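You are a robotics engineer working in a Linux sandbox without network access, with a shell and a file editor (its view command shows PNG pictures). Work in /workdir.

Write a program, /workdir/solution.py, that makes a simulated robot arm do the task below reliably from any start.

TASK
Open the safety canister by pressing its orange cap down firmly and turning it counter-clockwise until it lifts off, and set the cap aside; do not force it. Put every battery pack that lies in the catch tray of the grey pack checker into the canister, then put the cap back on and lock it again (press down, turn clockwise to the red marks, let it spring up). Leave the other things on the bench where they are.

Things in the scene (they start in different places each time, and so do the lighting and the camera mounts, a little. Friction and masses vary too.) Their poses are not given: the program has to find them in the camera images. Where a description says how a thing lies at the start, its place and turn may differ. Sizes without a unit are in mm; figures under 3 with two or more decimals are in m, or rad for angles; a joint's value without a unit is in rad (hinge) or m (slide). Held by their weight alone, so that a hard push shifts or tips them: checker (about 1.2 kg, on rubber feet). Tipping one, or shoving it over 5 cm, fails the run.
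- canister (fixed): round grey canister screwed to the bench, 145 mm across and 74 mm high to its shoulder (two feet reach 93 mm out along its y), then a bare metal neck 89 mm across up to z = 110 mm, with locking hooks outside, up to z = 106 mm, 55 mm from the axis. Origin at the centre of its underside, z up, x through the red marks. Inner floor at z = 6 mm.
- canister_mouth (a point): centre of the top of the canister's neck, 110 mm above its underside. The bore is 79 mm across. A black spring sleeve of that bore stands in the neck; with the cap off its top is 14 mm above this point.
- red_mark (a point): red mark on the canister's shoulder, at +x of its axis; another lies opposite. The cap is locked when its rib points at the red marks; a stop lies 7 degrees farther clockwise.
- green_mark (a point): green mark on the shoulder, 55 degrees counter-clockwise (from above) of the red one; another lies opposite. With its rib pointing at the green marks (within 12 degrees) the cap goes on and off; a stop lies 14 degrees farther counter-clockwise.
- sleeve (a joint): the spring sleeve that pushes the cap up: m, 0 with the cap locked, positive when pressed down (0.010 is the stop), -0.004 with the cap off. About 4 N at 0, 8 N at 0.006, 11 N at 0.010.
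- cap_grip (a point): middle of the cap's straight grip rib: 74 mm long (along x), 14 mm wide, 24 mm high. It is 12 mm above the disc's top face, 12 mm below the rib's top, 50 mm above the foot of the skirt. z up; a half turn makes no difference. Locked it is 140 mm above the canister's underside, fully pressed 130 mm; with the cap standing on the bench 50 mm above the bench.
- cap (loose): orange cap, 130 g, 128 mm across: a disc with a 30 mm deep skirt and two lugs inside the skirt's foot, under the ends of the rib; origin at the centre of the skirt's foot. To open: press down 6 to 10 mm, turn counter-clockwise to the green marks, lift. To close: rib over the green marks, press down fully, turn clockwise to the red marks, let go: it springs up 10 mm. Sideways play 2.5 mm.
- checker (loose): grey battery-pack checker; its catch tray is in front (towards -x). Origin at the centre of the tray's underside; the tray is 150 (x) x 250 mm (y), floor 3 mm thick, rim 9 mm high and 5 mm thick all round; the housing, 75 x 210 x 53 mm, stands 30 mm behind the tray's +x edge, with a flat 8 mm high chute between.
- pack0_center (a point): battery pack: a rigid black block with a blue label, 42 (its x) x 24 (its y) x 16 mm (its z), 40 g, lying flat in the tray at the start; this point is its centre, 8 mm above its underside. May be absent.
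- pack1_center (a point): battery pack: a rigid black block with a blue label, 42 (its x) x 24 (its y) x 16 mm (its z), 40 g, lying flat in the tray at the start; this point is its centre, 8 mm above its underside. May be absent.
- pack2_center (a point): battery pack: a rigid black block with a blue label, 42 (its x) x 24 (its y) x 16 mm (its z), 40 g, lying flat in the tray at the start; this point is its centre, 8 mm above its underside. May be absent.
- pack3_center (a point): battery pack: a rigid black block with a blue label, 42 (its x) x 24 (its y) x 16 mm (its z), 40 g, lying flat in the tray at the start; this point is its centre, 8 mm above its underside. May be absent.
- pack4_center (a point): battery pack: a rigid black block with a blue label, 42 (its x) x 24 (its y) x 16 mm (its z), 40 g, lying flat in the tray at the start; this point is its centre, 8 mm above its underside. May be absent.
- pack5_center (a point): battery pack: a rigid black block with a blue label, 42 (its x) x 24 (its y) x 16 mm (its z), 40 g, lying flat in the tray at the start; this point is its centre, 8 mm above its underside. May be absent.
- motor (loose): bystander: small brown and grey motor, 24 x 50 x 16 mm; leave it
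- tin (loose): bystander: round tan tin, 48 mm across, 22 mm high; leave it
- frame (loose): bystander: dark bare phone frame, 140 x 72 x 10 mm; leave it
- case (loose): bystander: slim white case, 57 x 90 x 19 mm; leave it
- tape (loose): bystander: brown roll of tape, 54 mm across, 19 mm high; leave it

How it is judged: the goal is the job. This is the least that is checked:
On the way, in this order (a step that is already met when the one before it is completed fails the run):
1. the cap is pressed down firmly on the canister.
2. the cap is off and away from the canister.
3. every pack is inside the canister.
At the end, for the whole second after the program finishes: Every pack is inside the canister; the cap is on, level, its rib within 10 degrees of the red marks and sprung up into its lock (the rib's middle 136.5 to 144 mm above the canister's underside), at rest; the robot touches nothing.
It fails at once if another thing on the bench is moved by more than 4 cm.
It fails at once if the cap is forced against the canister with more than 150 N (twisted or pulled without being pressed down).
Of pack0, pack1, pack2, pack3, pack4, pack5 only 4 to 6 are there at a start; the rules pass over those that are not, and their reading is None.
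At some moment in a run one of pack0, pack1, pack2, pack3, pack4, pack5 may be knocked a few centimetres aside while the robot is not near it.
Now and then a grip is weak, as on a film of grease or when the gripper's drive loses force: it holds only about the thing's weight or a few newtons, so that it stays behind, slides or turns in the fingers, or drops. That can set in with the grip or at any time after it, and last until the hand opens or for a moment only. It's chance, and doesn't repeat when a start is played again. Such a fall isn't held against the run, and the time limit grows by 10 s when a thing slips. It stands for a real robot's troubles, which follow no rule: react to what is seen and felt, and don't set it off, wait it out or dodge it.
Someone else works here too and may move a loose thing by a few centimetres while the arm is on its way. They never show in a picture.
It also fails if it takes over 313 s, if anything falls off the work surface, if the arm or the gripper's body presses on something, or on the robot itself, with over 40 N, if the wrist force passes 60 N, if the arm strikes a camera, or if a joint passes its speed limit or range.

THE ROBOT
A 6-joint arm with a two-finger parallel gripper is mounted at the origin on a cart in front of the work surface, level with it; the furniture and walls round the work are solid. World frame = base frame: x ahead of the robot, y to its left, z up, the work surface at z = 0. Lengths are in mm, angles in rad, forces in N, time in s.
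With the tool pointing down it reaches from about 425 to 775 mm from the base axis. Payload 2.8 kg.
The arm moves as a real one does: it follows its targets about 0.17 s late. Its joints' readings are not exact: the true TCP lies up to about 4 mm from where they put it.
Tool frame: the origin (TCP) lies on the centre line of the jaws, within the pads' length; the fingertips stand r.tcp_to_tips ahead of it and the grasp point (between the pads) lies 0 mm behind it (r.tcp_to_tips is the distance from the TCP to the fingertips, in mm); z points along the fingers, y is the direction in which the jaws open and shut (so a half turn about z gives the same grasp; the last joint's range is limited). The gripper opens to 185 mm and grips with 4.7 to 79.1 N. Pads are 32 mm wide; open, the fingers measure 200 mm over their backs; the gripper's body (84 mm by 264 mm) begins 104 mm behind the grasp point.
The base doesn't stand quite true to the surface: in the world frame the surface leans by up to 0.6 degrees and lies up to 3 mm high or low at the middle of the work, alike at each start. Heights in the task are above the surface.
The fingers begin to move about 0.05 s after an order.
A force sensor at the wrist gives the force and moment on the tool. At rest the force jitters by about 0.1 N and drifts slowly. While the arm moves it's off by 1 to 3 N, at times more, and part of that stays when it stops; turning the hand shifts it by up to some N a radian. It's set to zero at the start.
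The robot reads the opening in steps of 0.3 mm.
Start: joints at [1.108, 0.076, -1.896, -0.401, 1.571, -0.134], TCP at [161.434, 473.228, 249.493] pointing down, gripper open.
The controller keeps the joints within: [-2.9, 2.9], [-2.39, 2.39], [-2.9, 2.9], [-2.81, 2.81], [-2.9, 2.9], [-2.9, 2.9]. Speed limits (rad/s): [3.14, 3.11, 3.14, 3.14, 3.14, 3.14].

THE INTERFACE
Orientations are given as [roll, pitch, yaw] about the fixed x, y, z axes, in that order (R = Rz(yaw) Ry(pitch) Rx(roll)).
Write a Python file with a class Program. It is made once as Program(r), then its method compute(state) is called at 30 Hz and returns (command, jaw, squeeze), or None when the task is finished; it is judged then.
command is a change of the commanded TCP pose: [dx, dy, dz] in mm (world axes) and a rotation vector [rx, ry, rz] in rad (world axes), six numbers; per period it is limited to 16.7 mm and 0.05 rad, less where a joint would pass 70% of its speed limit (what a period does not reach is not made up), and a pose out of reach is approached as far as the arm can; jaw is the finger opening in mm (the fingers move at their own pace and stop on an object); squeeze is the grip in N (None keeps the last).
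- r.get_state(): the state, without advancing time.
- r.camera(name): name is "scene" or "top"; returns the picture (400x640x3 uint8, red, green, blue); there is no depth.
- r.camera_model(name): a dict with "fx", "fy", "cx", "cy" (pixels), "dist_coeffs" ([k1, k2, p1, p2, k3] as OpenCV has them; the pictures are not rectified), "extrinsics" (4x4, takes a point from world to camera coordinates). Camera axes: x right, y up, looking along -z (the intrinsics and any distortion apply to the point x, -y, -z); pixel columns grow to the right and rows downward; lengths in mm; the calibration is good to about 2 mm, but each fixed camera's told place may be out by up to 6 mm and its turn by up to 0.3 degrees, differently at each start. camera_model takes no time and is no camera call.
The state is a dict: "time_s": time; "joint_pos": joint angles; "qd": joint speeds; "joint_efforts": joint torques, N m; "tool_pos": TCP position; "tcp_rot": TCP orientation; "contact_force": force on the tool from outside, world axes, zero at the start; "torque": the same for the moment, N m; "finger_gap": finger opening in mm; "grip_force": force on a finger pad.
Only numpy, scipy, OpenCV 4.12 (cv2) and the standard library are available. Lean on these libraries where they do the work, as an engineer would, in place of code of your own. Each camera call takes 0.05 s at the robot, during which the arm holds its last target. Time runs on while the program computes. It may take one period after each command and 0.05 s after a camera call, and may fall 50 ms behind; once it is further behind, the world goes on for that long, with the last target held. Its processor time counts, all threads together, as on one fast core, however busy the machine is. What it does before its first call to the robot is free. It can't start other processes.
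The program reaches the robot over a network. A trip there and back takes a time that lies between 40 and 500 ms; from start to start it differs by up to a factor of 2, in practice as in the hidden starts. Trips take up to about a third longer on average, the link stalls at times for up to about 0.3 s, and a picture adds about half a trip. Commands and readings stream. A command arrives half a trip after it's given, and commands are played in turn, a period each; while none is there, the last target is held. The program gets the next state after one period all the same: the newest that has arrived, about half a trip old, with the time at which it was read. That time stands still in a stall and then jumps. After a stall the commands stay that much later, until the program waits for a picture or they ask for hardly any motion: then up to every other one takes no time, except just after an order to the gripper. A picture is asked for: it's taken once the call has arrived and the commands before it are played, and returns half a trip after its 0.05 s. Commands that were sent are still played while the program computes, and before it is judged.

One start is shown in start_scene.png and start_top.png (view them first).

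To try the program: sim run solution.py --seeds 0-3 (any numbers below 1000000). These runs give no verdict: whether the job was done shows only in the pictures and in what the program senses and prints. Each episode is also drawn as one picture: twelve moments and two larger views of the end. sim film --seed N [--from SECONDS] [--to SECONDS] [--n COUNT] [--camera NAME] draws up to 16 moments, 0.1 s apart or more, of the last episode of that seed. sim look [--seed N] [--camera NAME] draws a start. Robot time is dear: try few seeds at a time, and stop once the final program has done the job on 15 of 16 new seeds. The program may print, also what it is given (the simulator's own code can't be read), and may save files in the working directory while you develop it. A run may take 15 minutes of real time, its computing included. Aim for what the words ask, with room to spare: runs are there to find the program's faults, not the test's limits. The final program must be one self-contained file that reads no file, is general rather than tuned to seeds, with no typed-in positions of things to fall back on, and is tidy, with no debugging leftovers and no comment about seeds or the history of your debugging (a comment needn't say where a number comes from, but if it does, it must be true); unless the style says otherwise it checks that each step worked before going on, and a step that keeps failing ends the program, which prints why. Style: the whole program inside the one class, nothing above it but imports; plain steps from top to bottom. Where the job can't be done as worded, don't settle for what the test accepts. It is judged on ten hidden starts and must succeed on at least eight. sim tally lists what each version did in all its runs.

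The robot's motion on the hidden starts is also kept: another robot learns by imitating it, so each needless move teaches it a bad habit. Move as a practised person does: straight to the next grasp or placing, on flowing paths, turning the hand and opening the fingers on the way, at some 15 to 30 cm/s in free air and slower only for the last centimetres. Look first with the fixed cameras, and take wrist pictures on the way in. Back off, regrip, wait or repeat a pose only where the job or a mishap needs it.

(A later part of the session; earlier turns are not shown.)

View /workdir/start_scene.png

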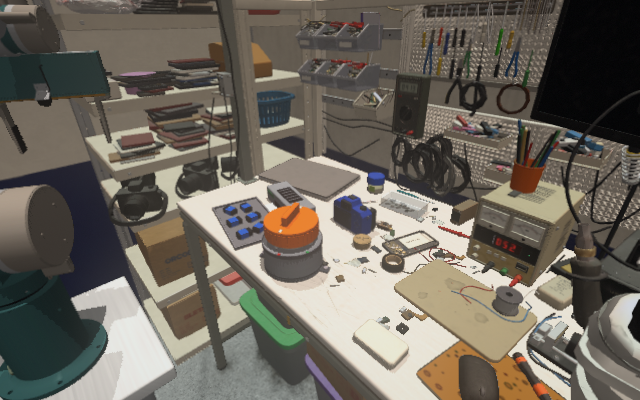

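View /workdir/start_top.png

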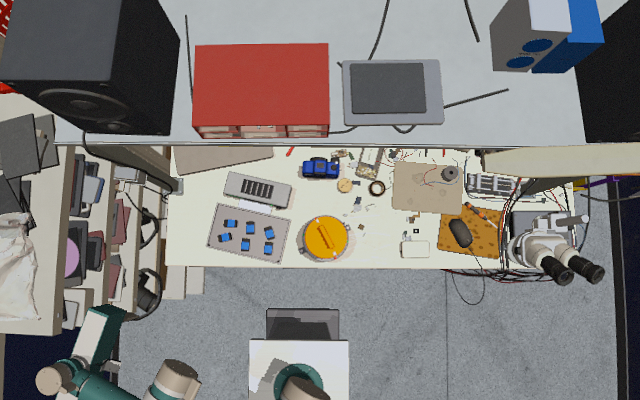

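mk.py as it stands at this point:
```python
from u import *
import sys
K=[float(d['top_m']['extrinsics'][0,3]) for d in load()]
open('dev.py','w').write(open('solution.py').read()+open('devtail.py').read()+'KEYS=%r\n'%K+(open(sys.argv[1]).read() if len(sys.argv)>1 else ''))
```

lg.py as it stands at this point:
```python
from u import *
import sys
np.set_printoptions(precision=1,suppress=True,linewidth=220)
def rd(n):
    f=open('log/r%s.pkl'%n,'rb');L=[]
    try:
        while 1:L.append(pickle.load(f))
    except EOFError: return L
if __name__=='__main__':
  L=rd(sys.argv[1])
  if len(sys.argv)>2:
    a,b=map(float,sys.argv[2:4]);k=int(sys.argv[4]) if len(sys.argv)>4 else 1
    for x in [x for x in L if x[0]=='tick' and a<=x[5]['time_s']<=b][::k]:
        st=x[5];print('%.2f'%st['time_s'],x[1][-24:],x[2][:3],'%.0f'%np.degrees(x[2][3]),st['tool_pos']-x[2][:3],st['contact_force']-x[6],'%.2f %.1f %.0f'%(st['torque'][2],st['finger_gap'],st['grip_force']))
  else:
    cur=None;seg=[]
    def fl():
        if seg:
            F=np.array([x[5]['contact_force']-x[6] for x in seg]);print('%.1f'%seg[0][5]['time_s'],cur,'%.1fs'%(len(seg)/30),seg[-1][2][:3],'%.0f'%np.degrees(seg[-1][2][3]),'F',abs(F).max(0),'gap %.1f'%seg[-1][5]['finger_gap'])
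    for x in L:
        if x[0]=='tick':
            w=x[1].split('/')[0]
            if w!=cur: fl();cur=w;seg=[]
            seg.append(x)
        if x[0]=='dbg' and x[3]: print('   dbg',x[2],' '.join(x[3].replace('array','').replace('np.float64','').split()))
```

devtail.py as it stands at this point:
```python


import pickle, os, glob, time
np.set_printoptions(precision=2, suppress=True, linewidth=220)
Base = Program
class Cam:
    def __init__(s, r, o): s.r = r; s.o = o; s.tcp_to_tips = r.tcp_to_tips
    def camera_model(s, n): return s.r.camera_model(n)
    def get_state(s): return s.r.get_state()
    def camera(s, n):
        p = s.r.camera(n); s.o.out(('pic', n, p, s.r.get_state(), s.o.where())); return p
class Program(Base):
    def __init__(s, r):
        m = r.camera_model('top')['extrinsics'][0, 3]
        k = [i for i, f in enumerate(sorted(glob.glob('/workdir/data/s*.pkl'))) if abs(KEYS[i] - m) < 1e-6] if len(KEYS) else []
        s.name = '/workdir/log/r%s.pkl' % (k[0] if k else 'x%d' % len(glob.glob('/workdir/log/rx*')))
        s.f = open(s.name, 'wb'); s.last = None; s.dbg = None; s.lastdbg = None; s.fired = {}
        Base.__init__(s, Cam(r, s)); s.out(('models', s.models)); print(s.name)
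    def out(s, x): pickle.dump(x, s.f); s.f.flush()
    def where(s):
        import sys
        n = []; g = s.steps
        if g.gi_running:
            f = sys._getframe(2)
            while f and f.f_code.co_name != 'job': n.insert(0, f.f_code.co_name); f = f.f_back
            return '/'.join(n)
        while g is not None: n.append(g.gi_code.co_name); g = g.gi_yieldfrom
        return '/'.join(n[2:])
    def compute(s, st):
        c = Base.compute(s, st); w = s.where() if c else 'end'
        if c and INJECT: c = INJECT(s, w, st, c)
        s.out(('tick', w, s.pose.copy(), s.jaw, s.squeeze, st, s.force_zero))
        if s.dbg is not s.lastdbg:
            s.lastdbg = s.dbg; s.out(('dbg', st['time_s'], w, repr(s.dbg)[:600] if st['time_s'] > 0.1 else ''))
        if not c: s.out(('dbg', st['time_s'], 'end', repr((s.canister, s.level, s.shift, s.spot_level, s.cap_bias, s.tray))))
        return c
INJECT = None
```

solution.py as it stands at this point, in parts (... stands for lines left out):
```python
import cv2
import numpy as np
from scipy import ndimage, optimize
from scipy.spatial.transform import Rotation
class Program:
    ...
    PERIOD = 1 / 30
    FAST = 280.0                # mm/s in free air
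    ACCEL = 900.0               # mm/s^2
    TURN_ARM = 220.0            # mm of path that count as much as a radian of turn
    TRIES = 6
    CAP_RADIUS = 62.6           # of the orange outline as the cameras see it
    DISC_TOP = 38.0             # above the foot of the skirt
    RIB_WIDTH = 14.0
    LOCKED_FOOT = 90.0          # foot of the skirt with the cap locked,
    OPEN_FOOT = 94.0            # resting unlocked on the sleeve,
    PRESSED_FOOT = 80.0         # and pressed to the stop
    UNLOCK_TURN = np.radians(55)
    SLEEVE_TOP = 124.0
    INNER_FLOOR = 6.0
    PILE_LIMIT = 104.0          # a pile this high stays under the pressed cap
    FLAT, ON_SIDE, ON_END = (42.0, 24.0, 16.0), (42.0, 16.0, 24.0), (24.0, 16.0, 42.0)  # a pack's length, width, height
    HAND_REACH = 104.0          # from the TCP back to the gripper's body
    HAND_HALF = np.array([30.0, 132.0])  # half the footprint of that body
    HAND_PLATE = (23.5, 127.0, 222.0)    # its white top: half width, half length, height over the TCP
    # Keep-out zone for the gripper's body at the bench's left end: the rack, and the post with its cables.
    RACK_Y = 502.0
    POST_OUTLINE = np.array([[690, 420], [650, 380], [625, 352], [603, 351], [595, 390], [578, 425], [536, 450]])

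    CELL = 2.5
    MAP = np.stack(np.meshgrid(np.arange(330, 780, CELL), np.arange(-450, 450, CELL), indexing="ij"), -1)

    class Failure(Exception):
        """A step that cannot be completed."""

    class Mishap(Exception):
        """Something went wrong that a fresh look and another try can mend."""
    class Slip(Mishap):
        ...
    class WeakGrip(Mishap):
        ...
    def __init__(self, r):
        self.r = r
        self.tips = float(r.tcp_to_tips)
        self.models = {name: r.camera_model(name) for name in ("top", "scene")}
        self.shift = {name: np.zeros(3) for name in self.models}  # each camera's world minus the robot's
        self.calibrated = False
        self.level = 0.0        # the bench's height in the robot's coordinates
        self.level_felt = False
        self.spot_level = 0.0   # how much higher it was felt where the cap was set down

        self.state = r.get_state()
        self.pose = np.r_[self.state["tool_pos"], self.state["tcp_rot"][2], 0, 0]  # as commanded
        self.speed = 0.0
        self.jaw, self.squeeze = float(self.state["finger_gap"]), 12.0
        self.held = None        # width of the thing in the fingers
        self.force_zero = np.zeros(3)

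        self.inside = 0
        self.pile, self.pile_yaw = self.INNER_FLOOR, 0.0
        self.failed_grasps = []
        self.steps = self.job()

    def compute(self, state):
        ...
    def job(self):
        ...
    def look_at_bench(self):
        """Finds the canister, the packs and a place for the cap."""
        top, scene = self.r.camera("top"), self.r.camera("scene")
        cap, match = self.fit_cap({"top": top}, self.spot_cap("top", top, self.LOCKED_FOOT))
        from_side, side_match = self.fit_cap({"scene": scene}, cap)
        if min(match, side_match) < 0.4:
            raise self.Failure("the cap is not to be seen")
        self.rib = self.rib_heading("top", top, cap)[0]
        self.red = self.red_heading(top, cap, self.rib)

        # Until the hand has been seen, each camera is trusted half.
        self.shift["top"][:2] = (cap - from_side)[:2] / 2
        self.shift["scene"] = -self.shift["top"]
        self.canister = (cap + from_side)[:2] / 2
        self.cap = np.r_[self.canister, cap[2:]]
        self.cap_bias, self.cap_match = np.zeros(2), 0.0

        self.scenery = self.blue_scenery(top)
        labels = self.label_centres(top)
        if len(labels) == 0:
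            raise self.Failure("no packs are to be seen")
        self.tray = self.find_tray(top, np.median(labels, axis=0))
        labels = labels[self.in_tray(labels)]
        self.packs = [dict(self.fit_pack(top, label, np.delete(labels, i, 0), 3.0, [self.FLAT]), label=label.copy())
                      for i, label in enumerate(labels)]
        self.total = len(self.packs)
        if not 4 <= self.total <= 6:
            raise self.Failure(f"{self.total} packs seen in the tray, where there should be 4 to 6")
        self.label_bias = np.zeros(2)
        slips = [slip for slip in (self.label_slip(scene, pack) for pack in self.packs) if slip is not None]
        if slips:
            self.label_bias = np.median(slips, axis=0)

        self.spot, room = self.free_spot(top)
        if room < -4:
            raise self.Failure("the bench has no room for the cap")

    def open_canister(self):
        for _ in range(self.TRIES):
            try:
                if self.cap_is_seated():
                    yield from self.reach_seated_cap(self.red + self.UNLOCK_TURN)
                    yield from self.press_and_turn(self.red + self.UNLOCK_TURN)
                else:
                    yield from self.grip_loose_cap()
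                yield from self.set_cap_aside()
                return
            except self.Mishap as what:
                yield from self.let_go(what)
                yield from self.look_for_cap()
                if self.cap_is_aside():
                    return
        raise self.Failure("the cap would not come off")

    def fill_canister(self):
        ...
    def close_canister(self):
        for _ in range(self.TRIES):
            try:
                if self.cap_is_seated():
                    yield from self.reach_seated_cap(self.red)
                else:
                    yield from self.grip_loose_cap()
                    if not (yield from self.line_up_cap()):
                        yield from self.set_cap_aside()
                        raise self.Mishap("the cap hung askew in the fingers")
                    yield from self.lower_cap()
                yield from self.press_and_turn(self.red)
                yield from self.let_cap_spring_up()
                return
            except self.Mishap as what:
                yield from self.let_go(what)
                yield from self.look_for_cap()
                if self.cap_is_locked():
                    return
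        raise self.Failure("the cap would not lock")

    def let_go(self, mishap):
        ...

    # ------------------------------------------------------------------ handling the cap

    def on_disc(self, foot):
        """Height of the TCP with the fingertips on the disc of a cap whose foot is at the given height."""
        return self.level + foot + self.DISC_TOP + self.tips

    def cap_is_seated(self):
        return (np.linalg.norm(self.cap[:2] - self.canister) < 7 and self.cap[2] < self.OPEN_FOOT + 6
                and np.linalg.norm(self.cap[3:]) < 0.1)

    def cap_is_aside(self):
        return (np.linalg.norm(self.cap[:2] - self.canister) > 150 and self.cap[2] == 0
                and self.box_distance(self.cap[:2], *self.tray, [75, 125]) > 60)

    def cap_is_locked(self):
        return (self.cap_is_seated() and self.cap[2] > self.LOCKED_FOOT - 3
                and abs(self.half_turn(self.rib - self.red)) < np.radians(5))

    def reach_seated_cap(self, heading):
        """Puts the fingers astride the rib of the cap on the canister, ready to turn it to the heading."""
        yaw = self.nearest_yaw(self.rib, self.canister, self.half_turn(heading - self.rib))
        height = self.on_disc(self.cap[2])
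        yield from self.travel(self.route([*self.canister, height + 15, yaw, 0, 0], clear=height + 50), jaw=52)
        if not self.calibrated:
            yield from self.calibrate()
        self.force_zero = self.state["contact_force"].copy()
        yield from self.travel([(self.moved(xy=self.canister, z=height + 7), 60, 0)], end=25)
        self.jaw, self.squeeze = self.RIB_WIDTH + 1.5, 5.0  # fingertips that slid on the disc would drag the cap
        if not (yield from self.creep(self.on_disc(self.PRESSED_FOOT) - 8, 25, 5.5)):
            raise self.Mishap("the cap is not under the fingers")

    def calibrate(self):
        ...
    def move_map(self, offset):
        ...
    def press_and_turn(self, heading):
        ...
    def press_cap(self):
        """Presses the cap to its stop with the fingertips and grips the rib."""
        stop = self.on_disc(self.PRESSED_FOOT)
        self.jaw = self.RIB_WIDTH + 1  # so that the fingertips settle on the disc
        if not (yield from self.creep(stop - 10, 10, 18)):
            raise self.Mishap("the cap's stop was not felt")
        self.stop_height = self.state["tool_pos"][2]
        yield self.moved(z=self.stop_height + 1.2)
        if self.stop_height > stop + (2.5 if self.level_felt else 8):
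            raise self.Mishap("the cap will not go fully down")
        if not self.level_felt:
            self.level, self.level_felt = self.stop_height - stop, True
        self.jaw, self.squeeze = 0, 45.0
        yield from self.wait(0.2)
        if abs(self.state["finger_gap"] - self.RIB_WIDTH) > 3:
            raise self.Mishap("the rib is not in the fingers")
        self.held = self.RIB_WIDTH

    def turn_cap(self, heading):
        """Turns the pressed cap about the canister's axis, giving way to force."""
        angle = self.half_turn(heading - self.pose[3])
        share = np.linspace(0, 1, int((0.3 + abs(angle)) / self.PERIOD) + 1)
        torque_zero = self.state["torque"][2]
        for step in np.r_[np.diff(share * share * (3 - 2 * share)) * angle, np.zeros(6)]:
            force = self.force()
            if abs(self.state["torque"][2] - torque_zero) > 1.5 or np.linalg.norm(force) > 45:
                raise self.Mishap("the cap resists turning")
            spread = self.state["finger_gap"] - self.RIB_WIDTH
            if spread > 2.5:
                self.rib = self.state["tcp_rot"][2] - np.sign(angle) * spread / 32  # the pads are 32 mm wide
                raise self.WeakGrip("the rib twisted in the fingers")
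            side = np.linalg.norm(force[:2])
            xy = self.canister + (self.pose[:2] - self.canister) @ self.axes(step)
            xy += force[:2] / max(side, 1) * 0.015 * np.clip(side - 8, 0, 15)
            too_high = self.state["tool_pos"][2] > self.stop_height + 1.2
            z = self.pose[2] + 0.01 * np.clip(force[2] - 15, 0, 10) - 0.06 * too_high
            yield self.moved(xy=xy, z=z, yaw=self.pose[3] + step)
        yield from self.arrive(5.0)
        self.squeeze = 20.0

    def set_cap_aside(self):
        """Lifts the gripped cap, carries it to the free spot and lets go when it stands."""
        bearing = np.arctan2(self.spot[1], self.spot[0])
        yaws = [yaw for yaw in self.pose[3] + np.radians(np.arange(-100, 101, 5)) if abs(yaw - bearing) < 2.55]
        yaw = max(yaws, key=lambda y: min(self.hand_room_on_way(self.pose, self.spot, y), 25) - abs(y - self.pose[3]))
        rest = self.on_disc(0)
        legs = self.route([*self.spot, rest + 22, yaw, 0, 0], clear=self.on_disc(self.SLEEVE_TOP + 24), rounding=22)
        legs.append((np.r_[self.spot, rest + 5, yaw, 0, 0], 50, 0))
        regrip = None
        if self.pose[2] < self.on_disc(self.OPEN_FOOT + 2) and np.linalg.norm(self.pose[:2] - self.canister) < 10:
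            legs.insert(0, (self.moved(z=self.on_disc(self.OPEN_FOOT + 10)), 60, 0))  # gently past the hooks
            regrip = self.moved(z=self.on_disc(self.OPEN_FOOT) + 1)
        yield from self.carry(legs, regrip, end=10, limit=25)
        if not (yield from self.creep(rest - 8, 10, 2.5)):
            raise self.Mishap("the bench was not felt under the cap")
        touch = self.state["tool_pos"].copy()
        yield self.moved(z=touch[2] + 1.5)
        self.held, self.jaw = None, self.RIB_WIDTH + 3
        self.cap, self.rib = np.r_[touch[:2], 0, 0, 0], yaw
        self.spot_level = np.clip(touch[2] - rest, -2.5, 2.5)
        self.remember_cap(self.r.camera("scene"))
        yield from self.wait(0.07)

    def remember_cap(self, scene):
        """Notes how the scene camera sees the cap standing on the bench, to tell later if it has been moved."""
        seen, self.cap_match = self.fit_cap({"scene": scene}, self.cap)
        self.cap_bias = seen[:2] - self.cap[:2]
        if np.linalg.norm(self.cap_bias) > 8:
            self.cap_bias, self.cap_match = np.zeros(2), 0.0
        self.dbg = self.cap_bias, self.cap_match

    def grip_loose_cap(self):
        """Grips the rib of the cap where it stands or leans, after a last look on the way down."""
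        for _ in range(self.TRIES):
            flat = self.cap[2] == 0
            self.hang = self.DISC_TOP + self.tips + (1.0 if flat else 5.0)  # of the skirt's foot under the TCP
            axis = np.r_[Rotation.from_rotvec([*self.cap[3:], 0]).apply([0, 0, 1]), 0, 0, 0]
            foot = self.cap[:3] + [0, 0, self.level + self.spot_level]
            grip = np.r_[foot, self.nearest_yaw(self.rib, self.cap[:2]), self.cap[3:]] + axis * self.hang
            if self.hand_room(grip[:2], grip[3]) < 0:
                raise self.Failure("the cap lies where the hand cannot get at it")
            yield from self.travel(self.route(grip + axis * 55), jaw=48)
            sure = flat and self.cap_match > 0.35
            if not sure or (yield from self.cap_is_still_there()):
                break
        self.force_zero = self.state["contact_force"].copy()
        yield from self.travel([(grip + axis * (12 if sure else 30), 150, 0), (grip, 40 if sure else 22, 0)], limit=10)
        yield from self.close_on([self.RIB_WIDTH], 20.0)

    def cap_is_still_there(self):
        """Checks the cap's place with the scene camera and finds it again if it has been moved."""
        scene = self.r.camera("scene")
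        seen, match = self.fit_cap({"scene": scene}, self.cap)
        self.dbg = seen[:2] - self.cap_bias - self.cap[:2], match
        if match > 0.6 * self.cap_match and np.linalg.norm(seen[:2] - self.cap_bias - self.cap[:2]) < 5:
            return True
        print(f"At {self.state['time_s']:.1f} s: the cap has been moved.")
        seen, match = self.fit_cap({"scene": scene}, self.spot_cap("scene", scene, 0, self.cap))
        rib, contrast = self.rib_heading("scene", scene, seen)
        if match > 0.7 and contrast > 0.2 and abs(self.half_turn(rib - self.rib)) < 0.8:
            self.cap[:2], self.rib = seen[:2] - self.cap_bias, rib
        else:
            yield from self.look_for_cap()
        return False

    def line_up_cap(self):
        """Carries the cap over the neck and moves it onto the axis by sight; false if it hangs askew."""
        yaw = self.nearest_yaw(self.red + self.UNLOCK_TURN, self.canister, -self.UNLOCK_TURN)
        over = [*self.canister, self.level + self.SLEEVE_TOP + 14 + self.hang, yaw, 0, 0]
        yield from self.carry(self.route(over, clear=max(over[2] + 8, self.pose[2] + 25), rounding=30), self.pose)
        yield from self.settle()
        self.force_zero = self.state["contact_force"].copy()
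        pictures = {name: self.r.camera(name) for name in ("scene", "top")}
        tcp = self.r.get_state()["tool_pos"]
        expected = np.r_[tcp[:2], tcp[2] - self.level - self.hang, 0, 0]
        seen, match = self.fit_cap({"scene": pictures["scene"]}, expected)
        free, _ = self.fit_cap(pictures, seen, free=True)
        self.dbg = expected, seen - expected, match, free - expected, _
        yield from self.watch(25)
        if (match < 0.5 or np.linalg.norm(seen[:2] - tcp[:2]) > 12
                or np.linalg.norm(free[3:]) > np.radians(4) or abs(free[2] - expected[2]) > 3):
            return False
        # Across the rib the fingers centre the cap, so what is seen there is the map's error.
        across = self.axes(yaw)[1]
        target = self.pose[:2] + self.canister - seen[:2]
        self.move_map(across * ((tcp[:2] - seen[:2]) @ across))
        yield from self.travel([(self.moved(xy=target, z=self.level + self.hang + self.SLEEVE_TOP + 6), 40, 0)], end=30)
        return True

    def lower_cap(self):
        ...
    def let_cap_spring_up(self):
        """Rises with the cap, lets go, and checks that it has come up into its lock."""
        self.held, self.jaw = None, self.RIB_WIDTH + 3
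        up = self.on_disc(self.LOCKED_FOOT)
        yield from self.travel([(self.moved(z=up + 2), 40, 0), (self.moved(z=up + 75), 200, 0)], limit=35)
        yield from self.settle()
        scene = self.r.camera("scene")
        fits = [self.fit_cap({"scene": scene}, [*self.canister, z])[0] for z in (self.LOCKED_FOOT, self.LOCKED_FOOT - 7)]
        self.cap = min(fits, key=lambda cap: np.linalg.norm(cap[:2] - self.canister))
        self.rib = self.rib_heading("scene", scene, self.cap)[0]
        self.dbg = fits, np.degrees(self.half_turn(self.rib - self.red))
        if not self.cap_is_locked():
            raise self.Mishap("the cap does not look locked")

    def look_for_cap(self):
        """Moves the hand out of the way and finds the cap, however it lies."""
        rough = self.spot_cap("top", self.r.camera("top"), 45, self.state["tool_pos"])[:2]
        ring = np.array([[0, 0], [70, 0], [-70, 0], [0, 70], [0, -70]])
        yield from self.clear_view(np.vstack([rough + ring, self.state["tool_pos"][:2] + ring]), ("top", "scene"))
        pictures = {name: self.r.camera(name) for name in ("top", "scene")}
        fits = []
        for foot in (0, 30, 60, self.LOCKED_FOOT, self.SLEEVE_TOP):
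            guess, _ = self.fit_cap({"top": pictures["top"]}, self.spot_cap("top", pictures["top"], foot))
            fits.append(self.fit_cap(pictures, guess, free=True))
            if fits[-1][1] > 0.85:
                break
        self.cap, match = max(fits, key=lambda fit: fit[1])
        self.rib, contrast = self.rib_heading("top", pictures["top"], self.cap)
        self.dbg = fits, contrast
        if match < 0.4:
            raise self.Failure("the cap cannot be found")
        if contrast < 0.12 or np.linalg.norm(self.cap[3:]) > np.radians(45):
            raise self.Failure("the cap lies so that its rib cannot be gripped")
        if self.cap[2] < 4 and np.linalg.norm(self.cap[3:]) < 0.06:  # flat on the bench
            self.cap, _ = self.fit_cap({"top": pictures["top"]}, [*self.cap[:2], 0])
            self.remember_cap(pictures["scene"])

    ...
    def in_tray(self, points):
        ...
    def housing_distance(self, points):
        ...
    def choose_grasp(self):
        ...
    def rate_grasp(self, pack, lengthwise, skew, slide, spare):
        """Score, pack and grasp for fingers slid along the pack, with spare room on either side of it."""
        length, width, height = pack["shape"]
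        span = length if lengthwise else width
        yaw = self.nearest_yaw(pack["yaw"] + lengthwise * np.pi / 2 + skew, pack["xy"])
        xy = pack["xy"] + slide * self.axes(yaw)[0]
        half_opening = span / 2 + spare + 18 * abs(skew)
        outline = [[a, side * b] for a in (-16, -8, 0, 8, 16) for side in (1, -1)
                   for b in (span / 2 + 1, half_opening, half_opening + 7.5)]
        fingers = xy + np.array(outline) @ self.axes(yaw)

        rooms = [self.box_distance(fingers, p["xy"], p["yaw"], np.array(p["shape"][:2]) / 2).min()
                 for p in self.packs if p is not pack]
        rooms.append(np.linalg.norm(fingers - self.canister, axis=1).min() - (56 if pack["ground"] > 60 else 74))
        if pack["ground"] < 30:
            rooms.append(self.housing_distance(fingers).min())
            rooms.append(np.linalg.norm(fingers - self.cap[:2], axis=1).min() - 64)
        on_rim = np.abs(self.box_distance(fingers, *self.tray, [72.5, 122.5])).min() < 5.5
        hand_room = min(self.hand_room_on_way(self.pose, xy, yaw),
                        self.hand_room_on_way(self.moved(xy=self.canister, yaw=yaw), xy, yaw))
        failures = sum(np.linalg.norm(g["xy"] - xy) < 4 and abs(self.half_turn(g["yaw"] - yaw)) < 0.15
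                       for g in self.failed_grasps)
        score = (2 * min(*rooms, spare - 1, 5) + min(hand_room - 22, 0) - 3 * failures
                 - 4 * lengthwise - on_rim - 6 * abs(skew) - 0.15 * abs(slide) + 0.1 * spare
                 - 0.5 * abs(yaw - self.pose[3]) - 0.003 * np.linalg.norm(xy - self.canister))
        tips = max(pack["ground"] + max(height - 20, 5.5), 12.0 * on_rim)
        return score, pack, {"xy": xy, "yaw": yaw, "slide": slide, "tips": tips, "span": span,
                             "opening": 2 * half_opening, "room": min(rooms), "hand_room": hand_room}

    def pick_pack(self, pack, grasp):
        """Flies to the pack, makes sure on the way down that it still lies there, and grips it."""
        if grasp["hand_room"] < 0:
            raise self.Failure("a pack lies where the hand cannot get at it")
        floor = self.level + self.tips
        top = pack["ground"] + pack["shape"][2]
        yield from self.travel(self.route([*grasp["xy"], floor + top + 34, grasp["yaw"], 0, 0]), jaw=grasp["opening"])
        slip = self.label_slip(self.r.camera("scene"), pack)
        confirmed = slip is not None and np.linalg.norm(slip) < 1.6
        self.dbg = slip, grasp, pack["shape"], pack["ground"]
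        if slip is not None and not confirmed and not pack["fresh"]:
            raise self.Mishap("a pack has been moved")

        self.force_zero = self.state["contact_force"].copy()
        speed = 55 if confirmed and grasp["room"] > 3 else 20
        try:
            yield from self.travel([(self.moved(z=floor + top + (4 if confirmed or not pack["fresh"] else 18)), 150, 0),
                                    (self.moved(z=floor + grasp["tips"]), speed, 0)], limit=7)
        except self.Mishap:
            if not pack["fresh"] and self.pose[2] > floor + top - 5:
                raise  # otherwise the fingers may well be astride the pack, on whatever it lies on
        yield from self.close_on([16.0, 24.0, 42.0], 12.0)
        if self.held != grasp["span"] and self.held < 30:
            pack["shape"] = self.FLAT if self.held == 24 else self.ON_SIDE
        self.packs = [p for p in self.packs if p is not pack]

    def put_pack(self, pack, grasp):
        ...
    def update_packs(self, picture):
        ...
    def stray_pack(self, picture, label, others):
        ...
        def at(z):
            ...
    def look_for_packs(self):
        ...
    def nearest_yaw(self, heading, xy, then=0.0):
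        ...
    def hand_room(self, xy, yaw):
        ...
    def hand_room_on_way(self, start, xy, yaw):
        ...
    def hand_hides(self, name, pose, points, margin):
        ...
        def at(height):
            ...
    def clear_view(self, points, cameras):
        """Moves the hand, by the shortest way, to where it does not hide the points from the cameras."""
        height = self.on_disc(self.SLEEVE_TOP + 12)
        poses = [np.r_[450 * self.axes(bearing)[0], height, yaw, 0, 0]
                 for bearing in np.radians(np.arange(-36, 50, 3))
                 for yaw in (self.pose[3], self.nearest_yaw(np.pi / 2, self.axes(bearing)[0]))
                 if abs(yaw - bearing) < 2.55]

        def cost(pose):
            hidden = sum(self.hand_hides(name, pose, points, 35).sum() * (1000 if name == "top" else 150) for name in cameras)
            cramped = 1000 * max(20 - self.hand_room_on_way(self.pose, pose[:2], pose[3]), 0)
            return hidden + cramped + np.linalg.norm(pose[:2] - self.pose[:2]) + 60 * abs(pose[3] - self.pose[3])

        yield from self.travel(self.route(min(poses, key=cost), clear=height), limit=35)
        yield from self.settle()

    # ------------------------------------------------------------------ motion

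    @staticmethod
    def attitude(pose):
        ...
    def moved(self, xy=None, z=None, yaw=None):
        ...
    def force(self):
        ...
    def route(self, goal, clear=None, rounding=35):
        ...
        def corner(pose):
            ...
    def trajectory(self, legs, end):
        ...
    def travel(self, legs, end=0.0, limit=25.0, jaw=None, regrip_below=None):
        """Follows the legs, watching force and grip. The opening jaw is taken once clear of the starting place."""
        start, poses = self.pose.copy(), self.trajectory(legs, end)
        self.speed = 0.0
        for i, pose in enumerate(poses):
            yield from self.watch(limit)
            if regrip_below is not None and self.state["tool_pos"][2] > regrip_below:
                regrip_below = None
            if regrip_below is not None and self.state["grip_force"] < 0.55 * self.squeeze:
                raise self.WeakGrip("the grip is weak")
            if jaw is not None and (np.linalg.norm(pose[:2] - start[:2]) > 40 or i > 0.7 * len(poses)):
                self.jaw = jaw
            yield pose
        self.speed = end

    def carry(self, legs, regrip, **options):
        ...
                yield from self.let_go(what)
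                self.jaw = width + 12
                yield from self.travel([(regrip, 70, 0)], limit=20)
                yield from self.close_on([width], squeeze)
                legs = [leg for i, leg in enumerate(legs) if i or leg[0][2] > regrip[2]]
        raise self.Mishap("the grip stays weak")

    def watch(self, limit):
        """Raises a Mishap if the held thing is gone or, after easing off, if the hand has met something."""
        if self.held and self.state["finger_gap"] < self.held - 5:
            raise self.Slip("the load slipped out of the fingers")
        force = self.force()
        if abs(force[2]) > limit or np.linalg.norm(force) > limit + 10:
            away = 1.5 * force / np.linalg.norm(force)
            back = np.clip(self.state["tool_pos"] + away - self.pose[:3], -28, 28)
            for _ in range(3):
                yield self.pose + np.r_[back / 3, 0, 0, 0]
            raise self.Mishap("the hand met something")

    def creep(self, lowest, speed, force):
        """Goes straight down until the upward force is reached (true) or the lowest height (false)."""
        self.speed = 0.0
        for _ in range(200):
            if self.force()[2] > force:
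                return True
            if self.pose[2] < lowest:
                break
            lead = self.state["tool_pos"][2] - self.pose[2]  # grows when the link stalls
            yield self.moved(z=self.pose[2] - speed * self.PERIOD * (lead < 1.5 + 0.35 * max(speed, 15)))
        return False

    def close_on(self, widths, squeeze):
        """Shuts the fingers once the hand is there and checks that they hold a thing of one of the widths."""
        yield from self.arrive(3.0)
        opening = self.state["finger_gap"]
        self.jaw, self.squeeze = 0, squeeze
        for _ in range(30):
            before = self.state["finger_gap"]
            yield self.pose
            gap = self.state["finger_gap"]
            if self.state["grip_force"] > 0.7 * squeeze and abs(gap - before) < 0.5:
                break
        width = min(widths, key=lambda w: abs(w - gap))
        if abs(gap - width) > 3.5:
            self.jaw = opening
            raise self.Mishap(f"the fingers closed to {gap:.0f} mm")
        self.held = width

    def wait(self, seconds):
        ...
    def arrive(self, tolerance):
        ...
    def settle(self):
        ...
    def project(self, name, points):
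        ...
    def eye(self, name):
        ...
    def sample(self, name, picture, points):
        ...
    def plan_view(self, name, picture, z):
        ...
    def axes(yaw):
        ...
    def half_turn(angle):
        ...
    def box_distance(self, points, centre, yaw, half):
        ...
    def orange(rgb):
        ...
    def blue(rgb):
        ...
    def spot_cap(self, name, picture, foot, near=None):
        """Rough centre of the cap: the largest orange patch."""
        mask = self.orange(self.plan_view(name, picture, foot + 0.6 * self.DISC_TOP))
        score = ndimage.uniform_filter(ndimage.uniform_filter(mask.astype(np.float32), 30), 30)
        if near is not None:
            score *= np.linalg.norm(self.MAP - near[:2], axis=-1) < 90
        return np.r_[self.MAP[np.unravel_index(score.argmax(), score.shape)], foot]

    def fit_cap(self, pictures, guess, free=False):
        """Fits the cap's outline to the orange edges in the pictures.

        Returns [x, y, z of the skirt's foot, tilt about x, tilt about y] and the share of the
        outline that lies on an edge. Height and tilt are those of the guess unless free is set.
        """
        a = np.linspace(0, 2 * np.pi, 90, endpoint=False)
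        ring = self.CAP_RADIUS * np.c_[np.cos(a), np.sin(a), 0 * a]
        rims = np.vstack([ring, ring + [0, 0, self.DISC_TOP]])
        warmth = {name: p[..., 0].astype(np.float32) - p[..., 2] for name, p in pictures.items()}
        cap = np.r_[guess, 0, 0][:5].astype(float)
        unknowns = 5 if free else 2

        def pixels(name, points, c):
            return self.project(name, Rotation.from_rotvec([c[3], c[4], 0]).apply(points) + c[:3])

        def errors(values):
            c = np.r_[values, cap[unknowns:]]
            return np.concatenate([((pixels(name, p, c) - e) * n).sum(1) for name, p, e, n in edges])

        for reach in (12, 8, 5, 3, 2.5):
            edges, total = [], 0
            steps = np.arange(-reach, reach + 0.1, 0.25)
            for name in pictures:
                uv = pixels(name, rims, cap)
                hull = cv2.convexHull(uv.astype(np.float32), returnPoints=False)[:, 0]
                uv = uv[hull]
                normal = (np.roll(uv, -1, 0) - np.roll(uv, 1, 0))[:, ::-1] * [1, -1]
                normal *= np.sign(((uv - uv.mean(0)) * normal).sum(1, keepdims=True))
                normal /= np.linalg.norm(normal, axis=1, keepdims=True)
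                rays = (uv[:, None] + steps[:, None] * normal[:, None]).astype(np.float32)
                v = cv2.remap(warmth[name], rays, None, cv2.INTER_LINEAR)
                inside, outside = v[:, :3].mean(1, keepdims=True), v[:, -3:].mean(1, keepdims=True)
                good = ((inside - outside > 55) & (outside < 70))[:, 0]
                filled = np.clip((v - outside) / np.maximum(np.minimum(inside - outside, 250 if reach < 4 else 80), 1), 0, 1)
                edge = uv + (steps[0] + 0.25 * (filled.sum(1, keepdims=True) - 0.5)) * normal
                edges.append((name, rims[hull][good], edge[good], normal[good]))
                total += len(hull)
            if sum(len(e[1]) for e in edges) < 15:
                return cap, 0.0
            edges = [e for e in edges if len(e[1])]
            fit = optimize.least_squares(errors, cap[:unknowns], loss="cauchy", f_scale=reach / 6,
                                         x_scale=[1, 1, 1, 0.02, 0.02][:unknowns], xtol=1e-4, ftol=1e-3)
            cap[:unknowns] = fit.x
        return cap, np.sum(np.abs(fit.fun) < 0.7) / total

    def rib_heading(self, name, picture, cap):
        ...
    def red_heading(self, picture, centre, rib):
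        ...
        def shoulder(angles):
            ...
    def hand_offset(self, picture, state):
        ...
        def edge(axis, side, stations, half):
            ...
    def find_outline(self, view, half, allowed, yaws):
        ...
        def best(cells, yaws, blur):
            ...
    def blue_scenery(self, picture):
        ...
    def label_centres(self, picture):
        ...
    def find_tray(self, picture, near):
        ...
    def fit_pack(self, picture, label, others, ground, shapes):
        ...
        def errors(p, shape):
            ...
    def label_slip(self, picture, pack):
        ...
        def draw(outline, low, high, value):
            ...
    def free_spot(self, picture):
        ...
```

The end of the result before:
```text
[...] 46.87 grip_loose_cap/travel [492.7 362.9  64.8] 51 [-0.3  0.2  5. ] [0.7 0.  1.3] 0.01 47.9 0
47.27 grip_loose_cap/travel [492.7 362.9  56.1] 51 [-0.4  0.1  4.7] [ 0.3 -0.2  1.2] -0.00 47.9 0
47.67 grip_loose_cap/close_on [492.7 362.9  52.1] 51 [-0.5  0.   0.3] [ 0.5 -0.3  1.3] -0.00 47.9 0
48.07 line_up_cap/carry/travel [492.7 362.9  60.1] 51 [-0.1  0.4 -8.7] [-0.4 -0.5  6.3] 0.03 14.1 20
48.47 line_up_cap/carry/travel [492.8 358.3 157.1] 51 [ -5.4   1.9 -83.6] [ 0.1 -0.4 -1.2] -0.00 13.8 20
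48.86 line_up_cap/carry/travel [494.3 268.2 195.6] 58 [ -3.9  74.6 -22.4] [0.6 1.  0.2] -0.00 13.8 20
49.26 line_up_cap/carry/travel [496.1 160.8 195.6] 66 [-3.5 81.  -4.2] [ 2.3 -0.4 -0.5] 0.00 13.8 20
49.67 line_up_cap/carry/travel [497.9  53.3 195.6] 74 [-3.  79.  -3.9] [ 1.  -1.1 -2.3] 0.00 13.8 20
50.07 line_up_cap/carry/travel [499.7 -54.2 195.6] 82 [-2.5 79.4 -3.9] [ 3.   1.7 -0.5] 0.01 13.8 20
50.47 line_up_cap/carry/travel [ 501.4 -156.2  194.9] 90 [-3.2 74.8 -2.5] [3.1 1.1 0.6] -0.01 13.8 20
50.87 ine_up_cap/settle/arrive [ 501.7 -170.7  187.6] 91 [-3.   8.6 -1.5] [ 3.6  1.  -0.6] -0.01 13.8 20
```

```bash
cd /workdir; cat > lean.py <<'E'
from lg import *
A=[]
for f in glob.glob('log/r*.pkl'):
    T=[x for x in rd(f[5:-4]) if x[0]=='tick']
    for a,b in zip(T,T[1:]):
        if a[1].endswith('press_cap/creep') and b[1].endswith('press_cap'):A.append([*b[5]['tool_pos']-[0,0,129],1])
        if a[1].endswith('set_cap_aside/creep') and b[1].endswith('set_cap_aside'):A.append([*b[5]['tool_pos']-[0,0,49],0])
A=np.array(A);M=np.c_[A[:,0]-500,A[:,1],A[:,3],1-A[:,3]];c=np.linalg.lstsq(M,A[:,2],rcond=None)[0];print(c*[1000,1000,1,1],(M@c-A[:,2]).std(),len(A))
E
python3 lean.py
python3 - <<'E'
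s=open('solution.py').read()
def rep(a,b,n=1):
    global s
    assert s.count(a)==n,(s.count(a),a)
    s=s.replace(a,b)
rep("    CELL = 2.5\n","    LEAN = np.array([-0.006, 0.005])  # slope of the bench in the robot's coordinates, measured by touch\n\n    CELL = 2.5\n")
rep('''        self.level = 0.0        # the bench's height in the robot's coordinates
        self.level_felt = False
        self.spot_level = 0.0   # how much higher it was felt where the cap was set down
''','''        self.level = 0.0        # the bench's height under the canister in the robot's coordinates
        self.level_felt = False
''')
rep('''    def cap_is_seated(self):''','''    def rise(self, xy):
        """How much higher the bench is at a place than under the canister."""
        return (xy - self.canister) @ self.LEAN

    def cap_is_seated(self):''')
rep("        rest = self.on_disc(0)\n","        rest = self.on_disc(self.rise(self.spot))\n")
rep('''        yield self.moved(z=touch[2] + 1.5)
        self.held, self.jaw = None, self.RIB_WIDTH + 3
''','''        self.held, self.jaw = None, self.RIB_WIDTH + 2  # no wider until the fingertips are off the disc
        yield self.moved(z=touch[2] + 3.5)
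''')
rep('''        self.spot_level = np.clip(touch[2] - rest, -2.5, 2.5)
        self.remember_cap(self.r.camera("scene"))
        yield from self.wait(0.07)
''','''        self.remember_cap(self.r.camera("scene"))
        yield from self.wait(0.07)
        self.jaw = 36
''')
rep("> 8:\n            self.cap_bias","> 15:\n            self.cap_bias")
rep("(1.0 if flat else 5.0)","(2.5 if flat else 5.0)")
rep('''            foot = self.cap[:3] + [0, 0, self.level + self.spot_level]
            grip = np.r_[foot, self.nearest_yaw(self.rib, self.cap[:2]), self.cap[3:]] + axis * self.hang
''','''            foot = self.cap[:3] + [0, 0, self.level + self.rise(self.cap[:2])]
            yaw = self.green_yaw() + self.half_turn(self.rib - self.green_yaw())
            if abs(yaw - np.arctan2(foot[1], foot[0])) > 2.55:
                yaw = self.nearest_yaw(self.rib, self.cap[:2])
            grip = np.r_[foot, yaw, self.cap[3:]] + axis * self.hang
''')
rep('''        yaw = self.nearest_yaw(self.red + self.UNLOCK_TURN, self.canister, -self.UNLOCK_TURN)
''','''        yaw = self.green_yaw()
''')
rep('''    def reach_seated_cap(''','''    def green_yaw(self):
        """The hand's yaw with the rib over the green marks, from which it can turn to the red ones."""
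        return self.nearest_yaw(self.red + self.UNLOCK_TURN, self.canister, -self.UNLOCK_TURN)

    def reach_seated_cap(''')
rep("self.cap_bias - self.cap[:2]) < 5:","self.cap_bias - self.cap[:2]) < 6:")
rep('''        self.held, self.jaw = None, self.RIB_WIDTH + 3
        up = self.on_disc(self.LOCKED_FOOT)
        yield from self.travel([(self.moved(z=up + 2), 40, 0), (self.moved(z=up + 75), 200, 0)], limit=35)
''','''        self.held, self.jaw = None, self.RIB_WIDTH + 3
        up = self.on_disc(self.LOCKED_FOOT)
        yield from self.travel([(self.moved(z=up + 6), 40, 0)], end=40)
        self.jaw = 36
        yield from self.travel([(self.moved(z=up + 75), 200, 0)])
''')
rep("        floor = self.level + self.tips\n","        floor = self.level + self.rise(grasp[\"xy\"]) + self.tips\n")
rep("max(height - 20, 5.5), 12.0 * on_rim)","max(height - 20, 4.5), 11.5 * on_rim)")
rep("self.close_on([16.0, 24.0, 42.0], 12.0)","self.close_on([16.0, 24.0] if grasp[\"span\"] < 30 else [42.0], 12.0)")
rep('''if self.held != grasp["span"] and self.held < 30:''','''if self.held != grasp["span"]:''')
rep('''        yield from self.wait(0.2)
        if abs(self.state["finger_gap"] - self.RIB_WIDTH) > 3:''','''        yield from self.wait(0.17)
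        for _ in range(30):
            if self.state["finger_gap"] < self.RIB_WIDTH + 0.6 and self.force()[2] < 24:
                break
            yield self.pose
        if abs(self.state["finger_gap"] - self.RIB_WIDTH) > 2:''')
rep('''        """Goes straight down until the upward force is reached (true) or the lowest height (false)."""
        self.speed = 0.0
''','''        """Goes straight down until the upward force is reached (true) or the lowest height (false).

        The target never runs far ahead of the arm, so that a stall of the link cannot build up force.
        """
        self.speed, lead = 0.0, 0.5 + 0.22 * speed
''')
rep('''            lead = self.state["tool_pos"][2] - self.pose[2]  # grows when the link stalls
            yield self.moved(z=self.pose[2] - speed * self.PERIOD * (lead < 1.5 + 0.35 * max(speed, 15)))
''','''            slack = self.pose[2] - (self.state["tool_pos"][2] - lead)
            if slack < 0.05 and np.abs(self.state["qd"]).max() < 0.004:
                lead += 0.04  # to overcome the joints' friction
            yield self.moved(z=self.pose[2] - np.clip(slack, 0, speed * self.PERIOD))
''')
rep('''            yield from self.watch(limit)
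            if regrip_below''','''            descent = self.pose[2] - pose[2]
            yield from self.watch(limit, rising=descent < -0.01)
            for _ in range(20 if limit < 15 and 0 < descent < 2 else 0):  # feeling the way: let the arm keep up
                if self.state["tool_pos"][2] - pose[2] < 7 + 8 * descent:
                    break
                yield self.pose
                yield from self.watch(limit)
            if regrip_below''')
rep("    def watch(self, limit):","    def watch(self, limit, rising=False):")
rep('''        force = self.force()
        if abs(force[2]) > limit''','''        force = self.force()
        if rising and force[2] > 5:  # already on the way out of the contact
            return
        if abs(force[2]) > limit''')
rep('''            if self.state["grip_force"] > 0.7 * squeeze and abs(gap - before) < 0.5:
                break
''','''            if self.state["grip_force"] > 0.7 * squeeze and abs(gap - before) < 0.5 and gap < opening - 3:
                break
''')
rep('''            before = self.state["finger_gap"]
            yield self.pose
''','''            before = self.state["finger_gap"]
            yield self.moved(z=self.pose[2] + 0.3 * (self.force()[2] > 8))  # off whatever the fingertips stand on
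''')
rep("self.travel(self.route(min(poses, key=cost), clear=height), limit=35)","self.travel(self.route(min(poses, key=cost), clear=height))")
open('solution.py','w').write(s)
E
sed -i 's/s.spot_level, //' devtail.py; python3 mk.py; cat > rr.sh <<'E'
for s in "$@"; do sim run dev.py --seeds $s | grep -v "^1 run\|log/r\|printed" | sed 's/(forces smoothed.*limit)//'; done
E
cat > sm.py <<'E'
from lg import *
import re
for n in sys.argv[1:]:
    L=rd(n);F={};print('==',n)
    for x in L:
        if x[0]=='tick':
            w=x[1].split('/')[0];f=np.linalg.norm(x[5]['contact_force']-x[6]) if w not in('pick_pack','put_pack') else abs(x[5]['contact_force']-x[6])[2]
            if f>F.get(w,(0,))[0]:F[w]=(f,x[5]['time_s'])
        if x[0]=='dbg' and x[3] and not re.match('pick_pack|reach_seated_cap/tr',x[2]) and 'top' not in x[3]: print('   ',x[2][:14],' '.join(x[3].replace('array','').replace('np.float64','').split())[:200])
    print('   ',' '.join('%s %.0f@%.0f'%(k,*v) for k,v in F.items()))
E
bash rr.sh 10 1 37 9; python3 sm.py 10 1 37 9
```

```text
[-5.5  4.4  0.4  0.8] 0.11724635085367723 22
seed 10: ran (54.49 s, 0.45 s of it while the program computed)
  peaks : {'wrist_N': 29.91, 'joint_speed': 0.43}; upsets: ['pack1 knocked at 19.3 s']
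    Done: 4 packs in the canister, cap locked.
seed 10 drawn, picture: /workdir/pics/film_54_10.png
seed 1: ran (55.93 s, 0.26 s of it while the program computed)
  peaks : {'wrist_N': 27.04, 'joint_speed': 0.43}; upsets: ['pack3 knocked at 41.8 s']
    Done: 4 packs in the canister, cap locked.
seed 1 drawn, picture: /workdir/pics/film_55_1.png
seed 37: ran (67.1 s, 0.42 s of it while the program computed)
  peaks : {'wrist_N': 26.81, 'joint_speed': 0.42}
    At 51.0 s: the cap hung askew in the fingers.
    Done: 4 packs in the canister, cap locked.
seed 37 drawn, picture: /workdir/pics/film_56_37.png
seed 9: ran (67.34 s, 0.42 s of it while the program computed)
  peaks : {'wrist_N': 27.36, 'joint_speed': 0.39}; upsets: ['pack5 knocked at 40.4 s']
    Done: 6 packs in the canister, cap locked.
seed 9 drawn, picture: /workdir/pics/film_57_9.png
== 10
    set_cap_aside/ (([0.59, 2.44]), (0.8478260869565217))
    grip_loose_cap (([-1.58, 0.27]), (0.9347826086956522))
    line_up_cap/tr (([549.96, -71.18, 136.3 , 0. , 0. ]), ([2.25, 2.49, 0. , 0. , 0. ]), (0.8695652173913043), ([ 0.16, 0.08, 1.76, -0. , -0. ]), (0.5380434782608695))
    end ([([548.08, -74.08, 90. , 0. , 0. ]), ([555.05, -65.55, 83. , 0. , 0. ])], (0.0))
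    reach_seated_cap 6@6 press_and_turn 32@50 set_cap_aside 15@8 pick_pack 4@28 put_pack 4@30 grip_loose_cap 4@42 line_up_cap 5@44 lower_cap 2@48 let_cap_spring_up 14@52 end 3@53
== 1
    set_cap_aside/ (([ 1.53, 10.56]), (0.9130434782608695))
    grip_loose_cap (([-3.59, 1.27]), (0.9565217391304348))
    line_up_cap/tr (([ 501.27, -170.43, 136.62, 0. , 0. ]), ([1.21, 0.92, 0. , 0. , 0. ]), (0.8260869565217391), ([ 0.52, -0.67, 1.24, -0.02, -0.02]), (0.5652173913043478))
    end ([([ 497.63, -171.39, 90. , 0. , 0. ]), ([ 503.45, -164.31, 83. , 0. , 0. ])], (0.0))
    reach_seated_cap 7@5 press_and_turn 28@51 set_cap_aside 19@8 pick_pack 4@12 put_pack 3@15 grip_loose_cap 7@43 line_up_cap 5@48 lower_cap 2@50 let_cap_spring_up 14@53 end 5@54
== 37
    set_cap_aside/ (([ 2.08, -1.79]), (0.782608695652174))
    grip_loose_cap (([-1.98, 0.16]), (0.8478260869565217))
    set_cap_aside/ (([ 495.58, -208.22, 136.48, 0. , 0. ]), ([-2.28, -3.78, 0. , 0. , 0. ]), (0.6413043478260869), ([ 0.18, -1.81, -3.26, -0.02, 0.01]), (0.6086956521739131))
    set_cap_aside/ (([ 1.63, -2.33]), (0.8043478260869565))
    grip_loose_cap (([ 1.44, -1.57]), (0.8369565217391305))
    grip_loose_cap (([0. , 0.26]), (0.8369565217391305))
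    line_up_cap/tr (([ 495.67, -208.2 , 136.47, 0. , 0. ]), ([1.94, 1.14, 0. , 0. , 0. ]), (0.8478260869565217), ([ 0.65, -0.72, 0.64, -0.02, 0.01]), (0.6141304347826086))
    end ([([ 492.23, -207.76, 90. , 0. , 0. ]), ([ 498.07, -201.32, 83. , 0. , 0. ])], (-0.49999999999999434))
    reach_seated_cap 6@4 press_and_turn 31@62 set_cap_aside 16@8 pick_pack 4@19 put_pack 4@39 grip_loose_cap 9@45 line_up_cap 5@57 let_go 1@51 look_for_cap 3@52 lower_cap 2@60 let_cap_spring_up 13@64 end 4@66
Traceback (most recent call last):
  File "/workdir/sm.py", line 4, in <module>
    L=rd(n);F={};print('==',n)
  File "/workdir/lg.py", line 5, in rd
    f=open('log/r%s.pkl'%n,'rb');L=[]
FileNotFoundError: [Errno 2] No such file or directory: 'log/r9.pkl'
```

```bash
cd /workdir; ls log; python3 - <<'E'
s=open('solution.py').read()
def rep(a,b,n=1):
    global s
    assert s.count(a)==n,(s.count(a),a)
    s=s.replace(a,b)
rep("[-0.006, 0.005]","[-0.0055, 0.0044]")
rep('''        seen, match = self.fit_cap({"scene": pictures["scene"]}, expected)
        free, _ = self.fit_cap(pictures, seen, free=True)
        self.dbg = expected, seen - expected, match, free - expected, _
        yield from self.watch(25)
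        if (match < 0.5 or np.linalg.norm(seen[:2] - tcp[:2]) > 12
                or np.linalg.norm(free[3:]) > np.radians(4) or abs(free[2] - expected[2]) > 3):
            return False
''','''        seen, match = self.fit_cap(pictures, expected, unknowns=3)
        tilt = np.linalg.norm(self.fit_cap(pictures, seen, unknowns=5)[0][3:])
        self.dbg = seen - expected, match, tilt, self.fit_cap({"scene": pictures["scene"]}, expected)[0] - expected
        yield from self.watch(25)
        if match < 0.4 or tilt > np.radians(3.5) or np.abs(seen - expected).max() > 8:
            return False
        self.hang += expected[2] - seen[2]
''')
rep("self.level + self.hang + self.SLEEVE_TOP + 6), 40, 0)], end=30)","self.level + self.hang + self.SLEEVE_TOP + 4), 40, 0)], end=30)")
rep("self.fit_cap(pictures, guess, free=True)","self.fit_cap(pictures, guess, unknowns=5)")
rep("guess, free=False):","guess, unknowns=2):")
rep('''        Returns [x, y, z of the skirt's foot, tilt about x, tilt about y] and the share of the
        outline that lies on an edge. Height and tilt are those of the guess unless free is set.
''','''        Returns the cap's pose, of which the first few numbers are fitted and the rest is as guessed,
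        and the share of the outline that lies on an edge.
''')
rep("        unknowns = 5 if free else 2\n","")
rep('''        yield from self.close_on([self.RIB_WIDTH], 20.0)
''','''        yield from self.close_on([self.RIB_WIDTH], 20.0)
        self.hang += self.state["tool_pos"][2] - grip[2]
''')
open('solution.py','w').write(s)
E
cat > inj1.py <<'E'
def INJECT(s, w, st, c):
    f = s.fired; p = s.pose; d = np.linalg.norm(p[:2] - s.canister)
    def drop(key, cond):
        if key not in f and cond: f[key] = 9; print('inject', key, st['time_s'], p[:3])
    drop('far', w.startswith('put_pack') and s.inside == 0 and s.held and p[2] > 150 and d < 170)
    drop('near', w.startswith('put_pack') and s.inside == 1 and s.held and p[2] > 150 and d < 45)
    drop('edge', w.startswith('put_pack') and s.inside == 2 and s.held and p[2] > 140 and d < 15)
    if 'shift' not in f and w.startswith('put_pack/wait') and s.inside == 1: f['shift'] = 0; f['arm'] = -1
    if f.get('arm') == -1 and w.startswith('put_pack') is False and s.inside == 2:
        f['arm'] = 0
    if 'cap' not in f and w.startswith('put_pack') and s.inside == s.total - 1:
        f['cap'] = 0; s.cap[:2] += [18, -22]; s.rib += 0.3; print('inject cap belief')
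    for k in ('far', 'near', 'edge'):
        if f.get(k, 0) > 0:
            f[k] -= 1
            if f[k] > 5: return c[0], 32, c[2]
    return c
E
cat > inj2.py <<'E'
def INJECT(s, w, st, c):
    f = s.fired; p = s.pose; d = np.linalg.norm(st['tool_pos'][:2] - s.canister)
    def drop(key, cond):
        if key not in f and cond: f[key] = 9; print('inject', key, st['time_s'], st['tool_pos'])
    drop('a', w.startswith('set_cap_aside') and s.held and d > DA)
    drop('b', w.startswith('line_up_cap') and s.held and d < DB)
    for k in 'ab':
        if f.get(k, 0) > 0:
            f[k] -= 1
            if f[k] > 4: return c[0], 22, c[2]
    return c
_pick = Base.choose_grasp
def choose(s):
    if s.inside == 1 and 'mv' not in s.fired:
        s.fired['mv'] = 0; p, g = _pick(s); p['xy'] += [14, 18]; p['label'] += [14, 18]; g['xy'] = g['xy'] + [14, 18]; print('inject pack belief'); return p, g
    return _pick(s)
Base.choose_grasp = choose
DA, DB = 95, 40
E
python3 mk.py inj1.py; bash rr.sh 5 12;  python3 mk.py inj2.py; bash rr.sh 16 18; python3 sm.py 5 12 16 18
```

```text
e1.pkl
r0.pkl
r1.pkl
r10.pkl
r2.pkl
r21.pkl
r23.pkl
r3.pkl
r37.pkl
r8.pkl
seed 5: stopped at 79.17 s: the force at the wrist passed 60 N (79.17 s, 1.08 s of it while the program computed)
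  peaks : {'wrist_N': 63.35, 'joint_speed': 0.37}; upsets: ['pack5 knocked at 58.5 s']
    inject far 15.5833 [502.07  20.8  174.31]
    At 16.0 s: the load slipped out of the fingers.
    inject near 28.8917 [544.01 -93.55 174.93]
    At 29.2 s: the load slipped out of the fingers.
    inject edge 43.7 [ 546.62 -126.16  169.79]
    At 44.0 s: the load slipped out of the fingers.
    At 57.0 s: a pack has been moved.
    At 66.0 s: a pack has been moved.
    At 70.9 s: the fingers closed to 0 mm.
    At 75.7 s: the fingers closed to 0 mm.
seed 5 drawn, picture: /workdir/pics/film_58_5.png
seed 12: ran (86.46 s, 0.92 s of it while the program computed)
  peaks : {'wrist_N': 30.29, 'joint_speed': 0.4}; upsets: ['pack1 knocked at 15.9 s']
    inject far 15.7333 [478.23 103.41 150.7 ]
    At 16.1 s: the load slipped out of the fingers.
    inject near 30.2167 [475.23 -12.5  175.88]
    At 30.6 s: the load slipped out of the fingers.
    inject edge 45.425 [468.74 -43.82 171.61]
    At 45.8 s: the load slipped out of the fingers.
    inject cap belief
    At 66.3 s: the cap has been moved.
    At 69.0 s: the grip is weak.
    At 71.2 s: the load slipped out of the fingers.
    Done: 5 packs in the canister, cap locked.
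seed 12 drawn, picture: /workdir/pics/film_59_12.png
seed 16: ran (77.49 s, 0.8 s of it while the program computed)
  peaks : {'wrist_N': 29.31, 'joint_speed': 0.39}
    inject a 9.0333 [ 499.57 -152.85  195.89]
    At 9.6 s: the load slipped out of the fingers.
    inject pack belief
    At 20.4 s: a pack has been moved.
    inject b 61.375 [532.23 -99.05 192.92]
    At 61.8 s: the load slipped out of the fingers.
    Done: 6 packs in the canister, cap locked.
seed 16 drawn, picture: /workdir/pics/film_60_16.png
seed 18: ran (61.92 s, 0.7 s of it while the program computed)
  peaks : {'wrist_N': 26.16, 'joint_speed': 0.64}; upsets: ['pack2 knocked at 8.0 s']
    inject a 9.0583 [ 473.52 -140.41  195.45]
    At 9.4 s: the load slipped out of the fingers.
    inject pack belief
    At 20.8 s: a pack has been moved.
    inject b 45.9667 [512.27 -76.23 194.22]
    At 46.5 s: the load slipped out of the fingers.
    Done: 4 packs in the canister, cap locked.
seed 18 drawn, picture: /workdir/pics/film_61_18.png
== 5
    set_cap_aside/ (([ 1.08, -1.95]), (0.8369565217391305))
    let_go/wait (([-0.38, -2.12]), {'xy': ([505.26, 21.57]), 'yaw': (1.8982872342133421), 'slide': 0, 'tips': (11.5), 'span': 24.0, 'opening': 40.0, 'room': (26.722289254256978), 'hand_room': 50.0}, (42.0, 24.0, 16.0
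    let_go/wait (([1.88, 0.88]), {'xy': ([513.08, -40.05]), 'yaw': (1.0649686456830627), 'slide': 7, 'tips': 4.5, 'span': 24.0, 'opening': 34.0, 'room': (0.7415296270607428), 'hand_room': 50.0}, (42.0, 24.0, 16.0), 0
    reach_seated_cap 7@6 press_and_turn 27@7 set_cap_aside 17@8 pick_pack 8@70 put_pack 4@34 let_go 3@29 look_for_packs 4@30
== 12
    set_cap_aside/ (([ 2.64, -0.71]), (0.8695652173913043))
    grip_loose_cap (([-19.71, 23.13]), (0.9782608695652174))
    grip_loose_cap (([0.05, 0.07]), (0.9456521739130435))
    grip_loose_cap (([ 0.33, -0.37]), (0.9891304347826086))
    grip_loose_cap (([-0.02, -0.03]), (0.9891304347826086))
    line_up_cap/tr (([ 0.4 , -0.93, -0.53, 0. , 0. ]), (0.5434782608695652), (0.010279970785034518), ([-0.01, -1.51, 0. , 0. , 0. ]))
    end ([([465.57, -52.87, 90. , 0. , 0. ]), ([471.09, -43.81, 83. , 0. , 0. ])], (0.5000000000000198))
    reach_seated_cap 6@6 press_and_turn 33@82 set_cap_aside 16@8 pick_pack 15@58 put_pack 5@16 let_go 4@31 look_for_packs 5@32 grip_loose_cap 3@66 line_up_cap 6@77 look_for_cap 3@73 lower_cap 2@81 let_cap_spring_up 15@83 end 2@85
Traceback (most recent call last):
  File "/workdir/sm.py", line 4, in <module>
    L=rd(n);F={};print('==',n)
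  File "/workdir/lg.py", line 5, in rd
    f=open('log/r%s.pkl'%n,'rb');L=[]
FileNotFoundError: [Errno 2] No such file or directory: 'log/r16.pkl'
```

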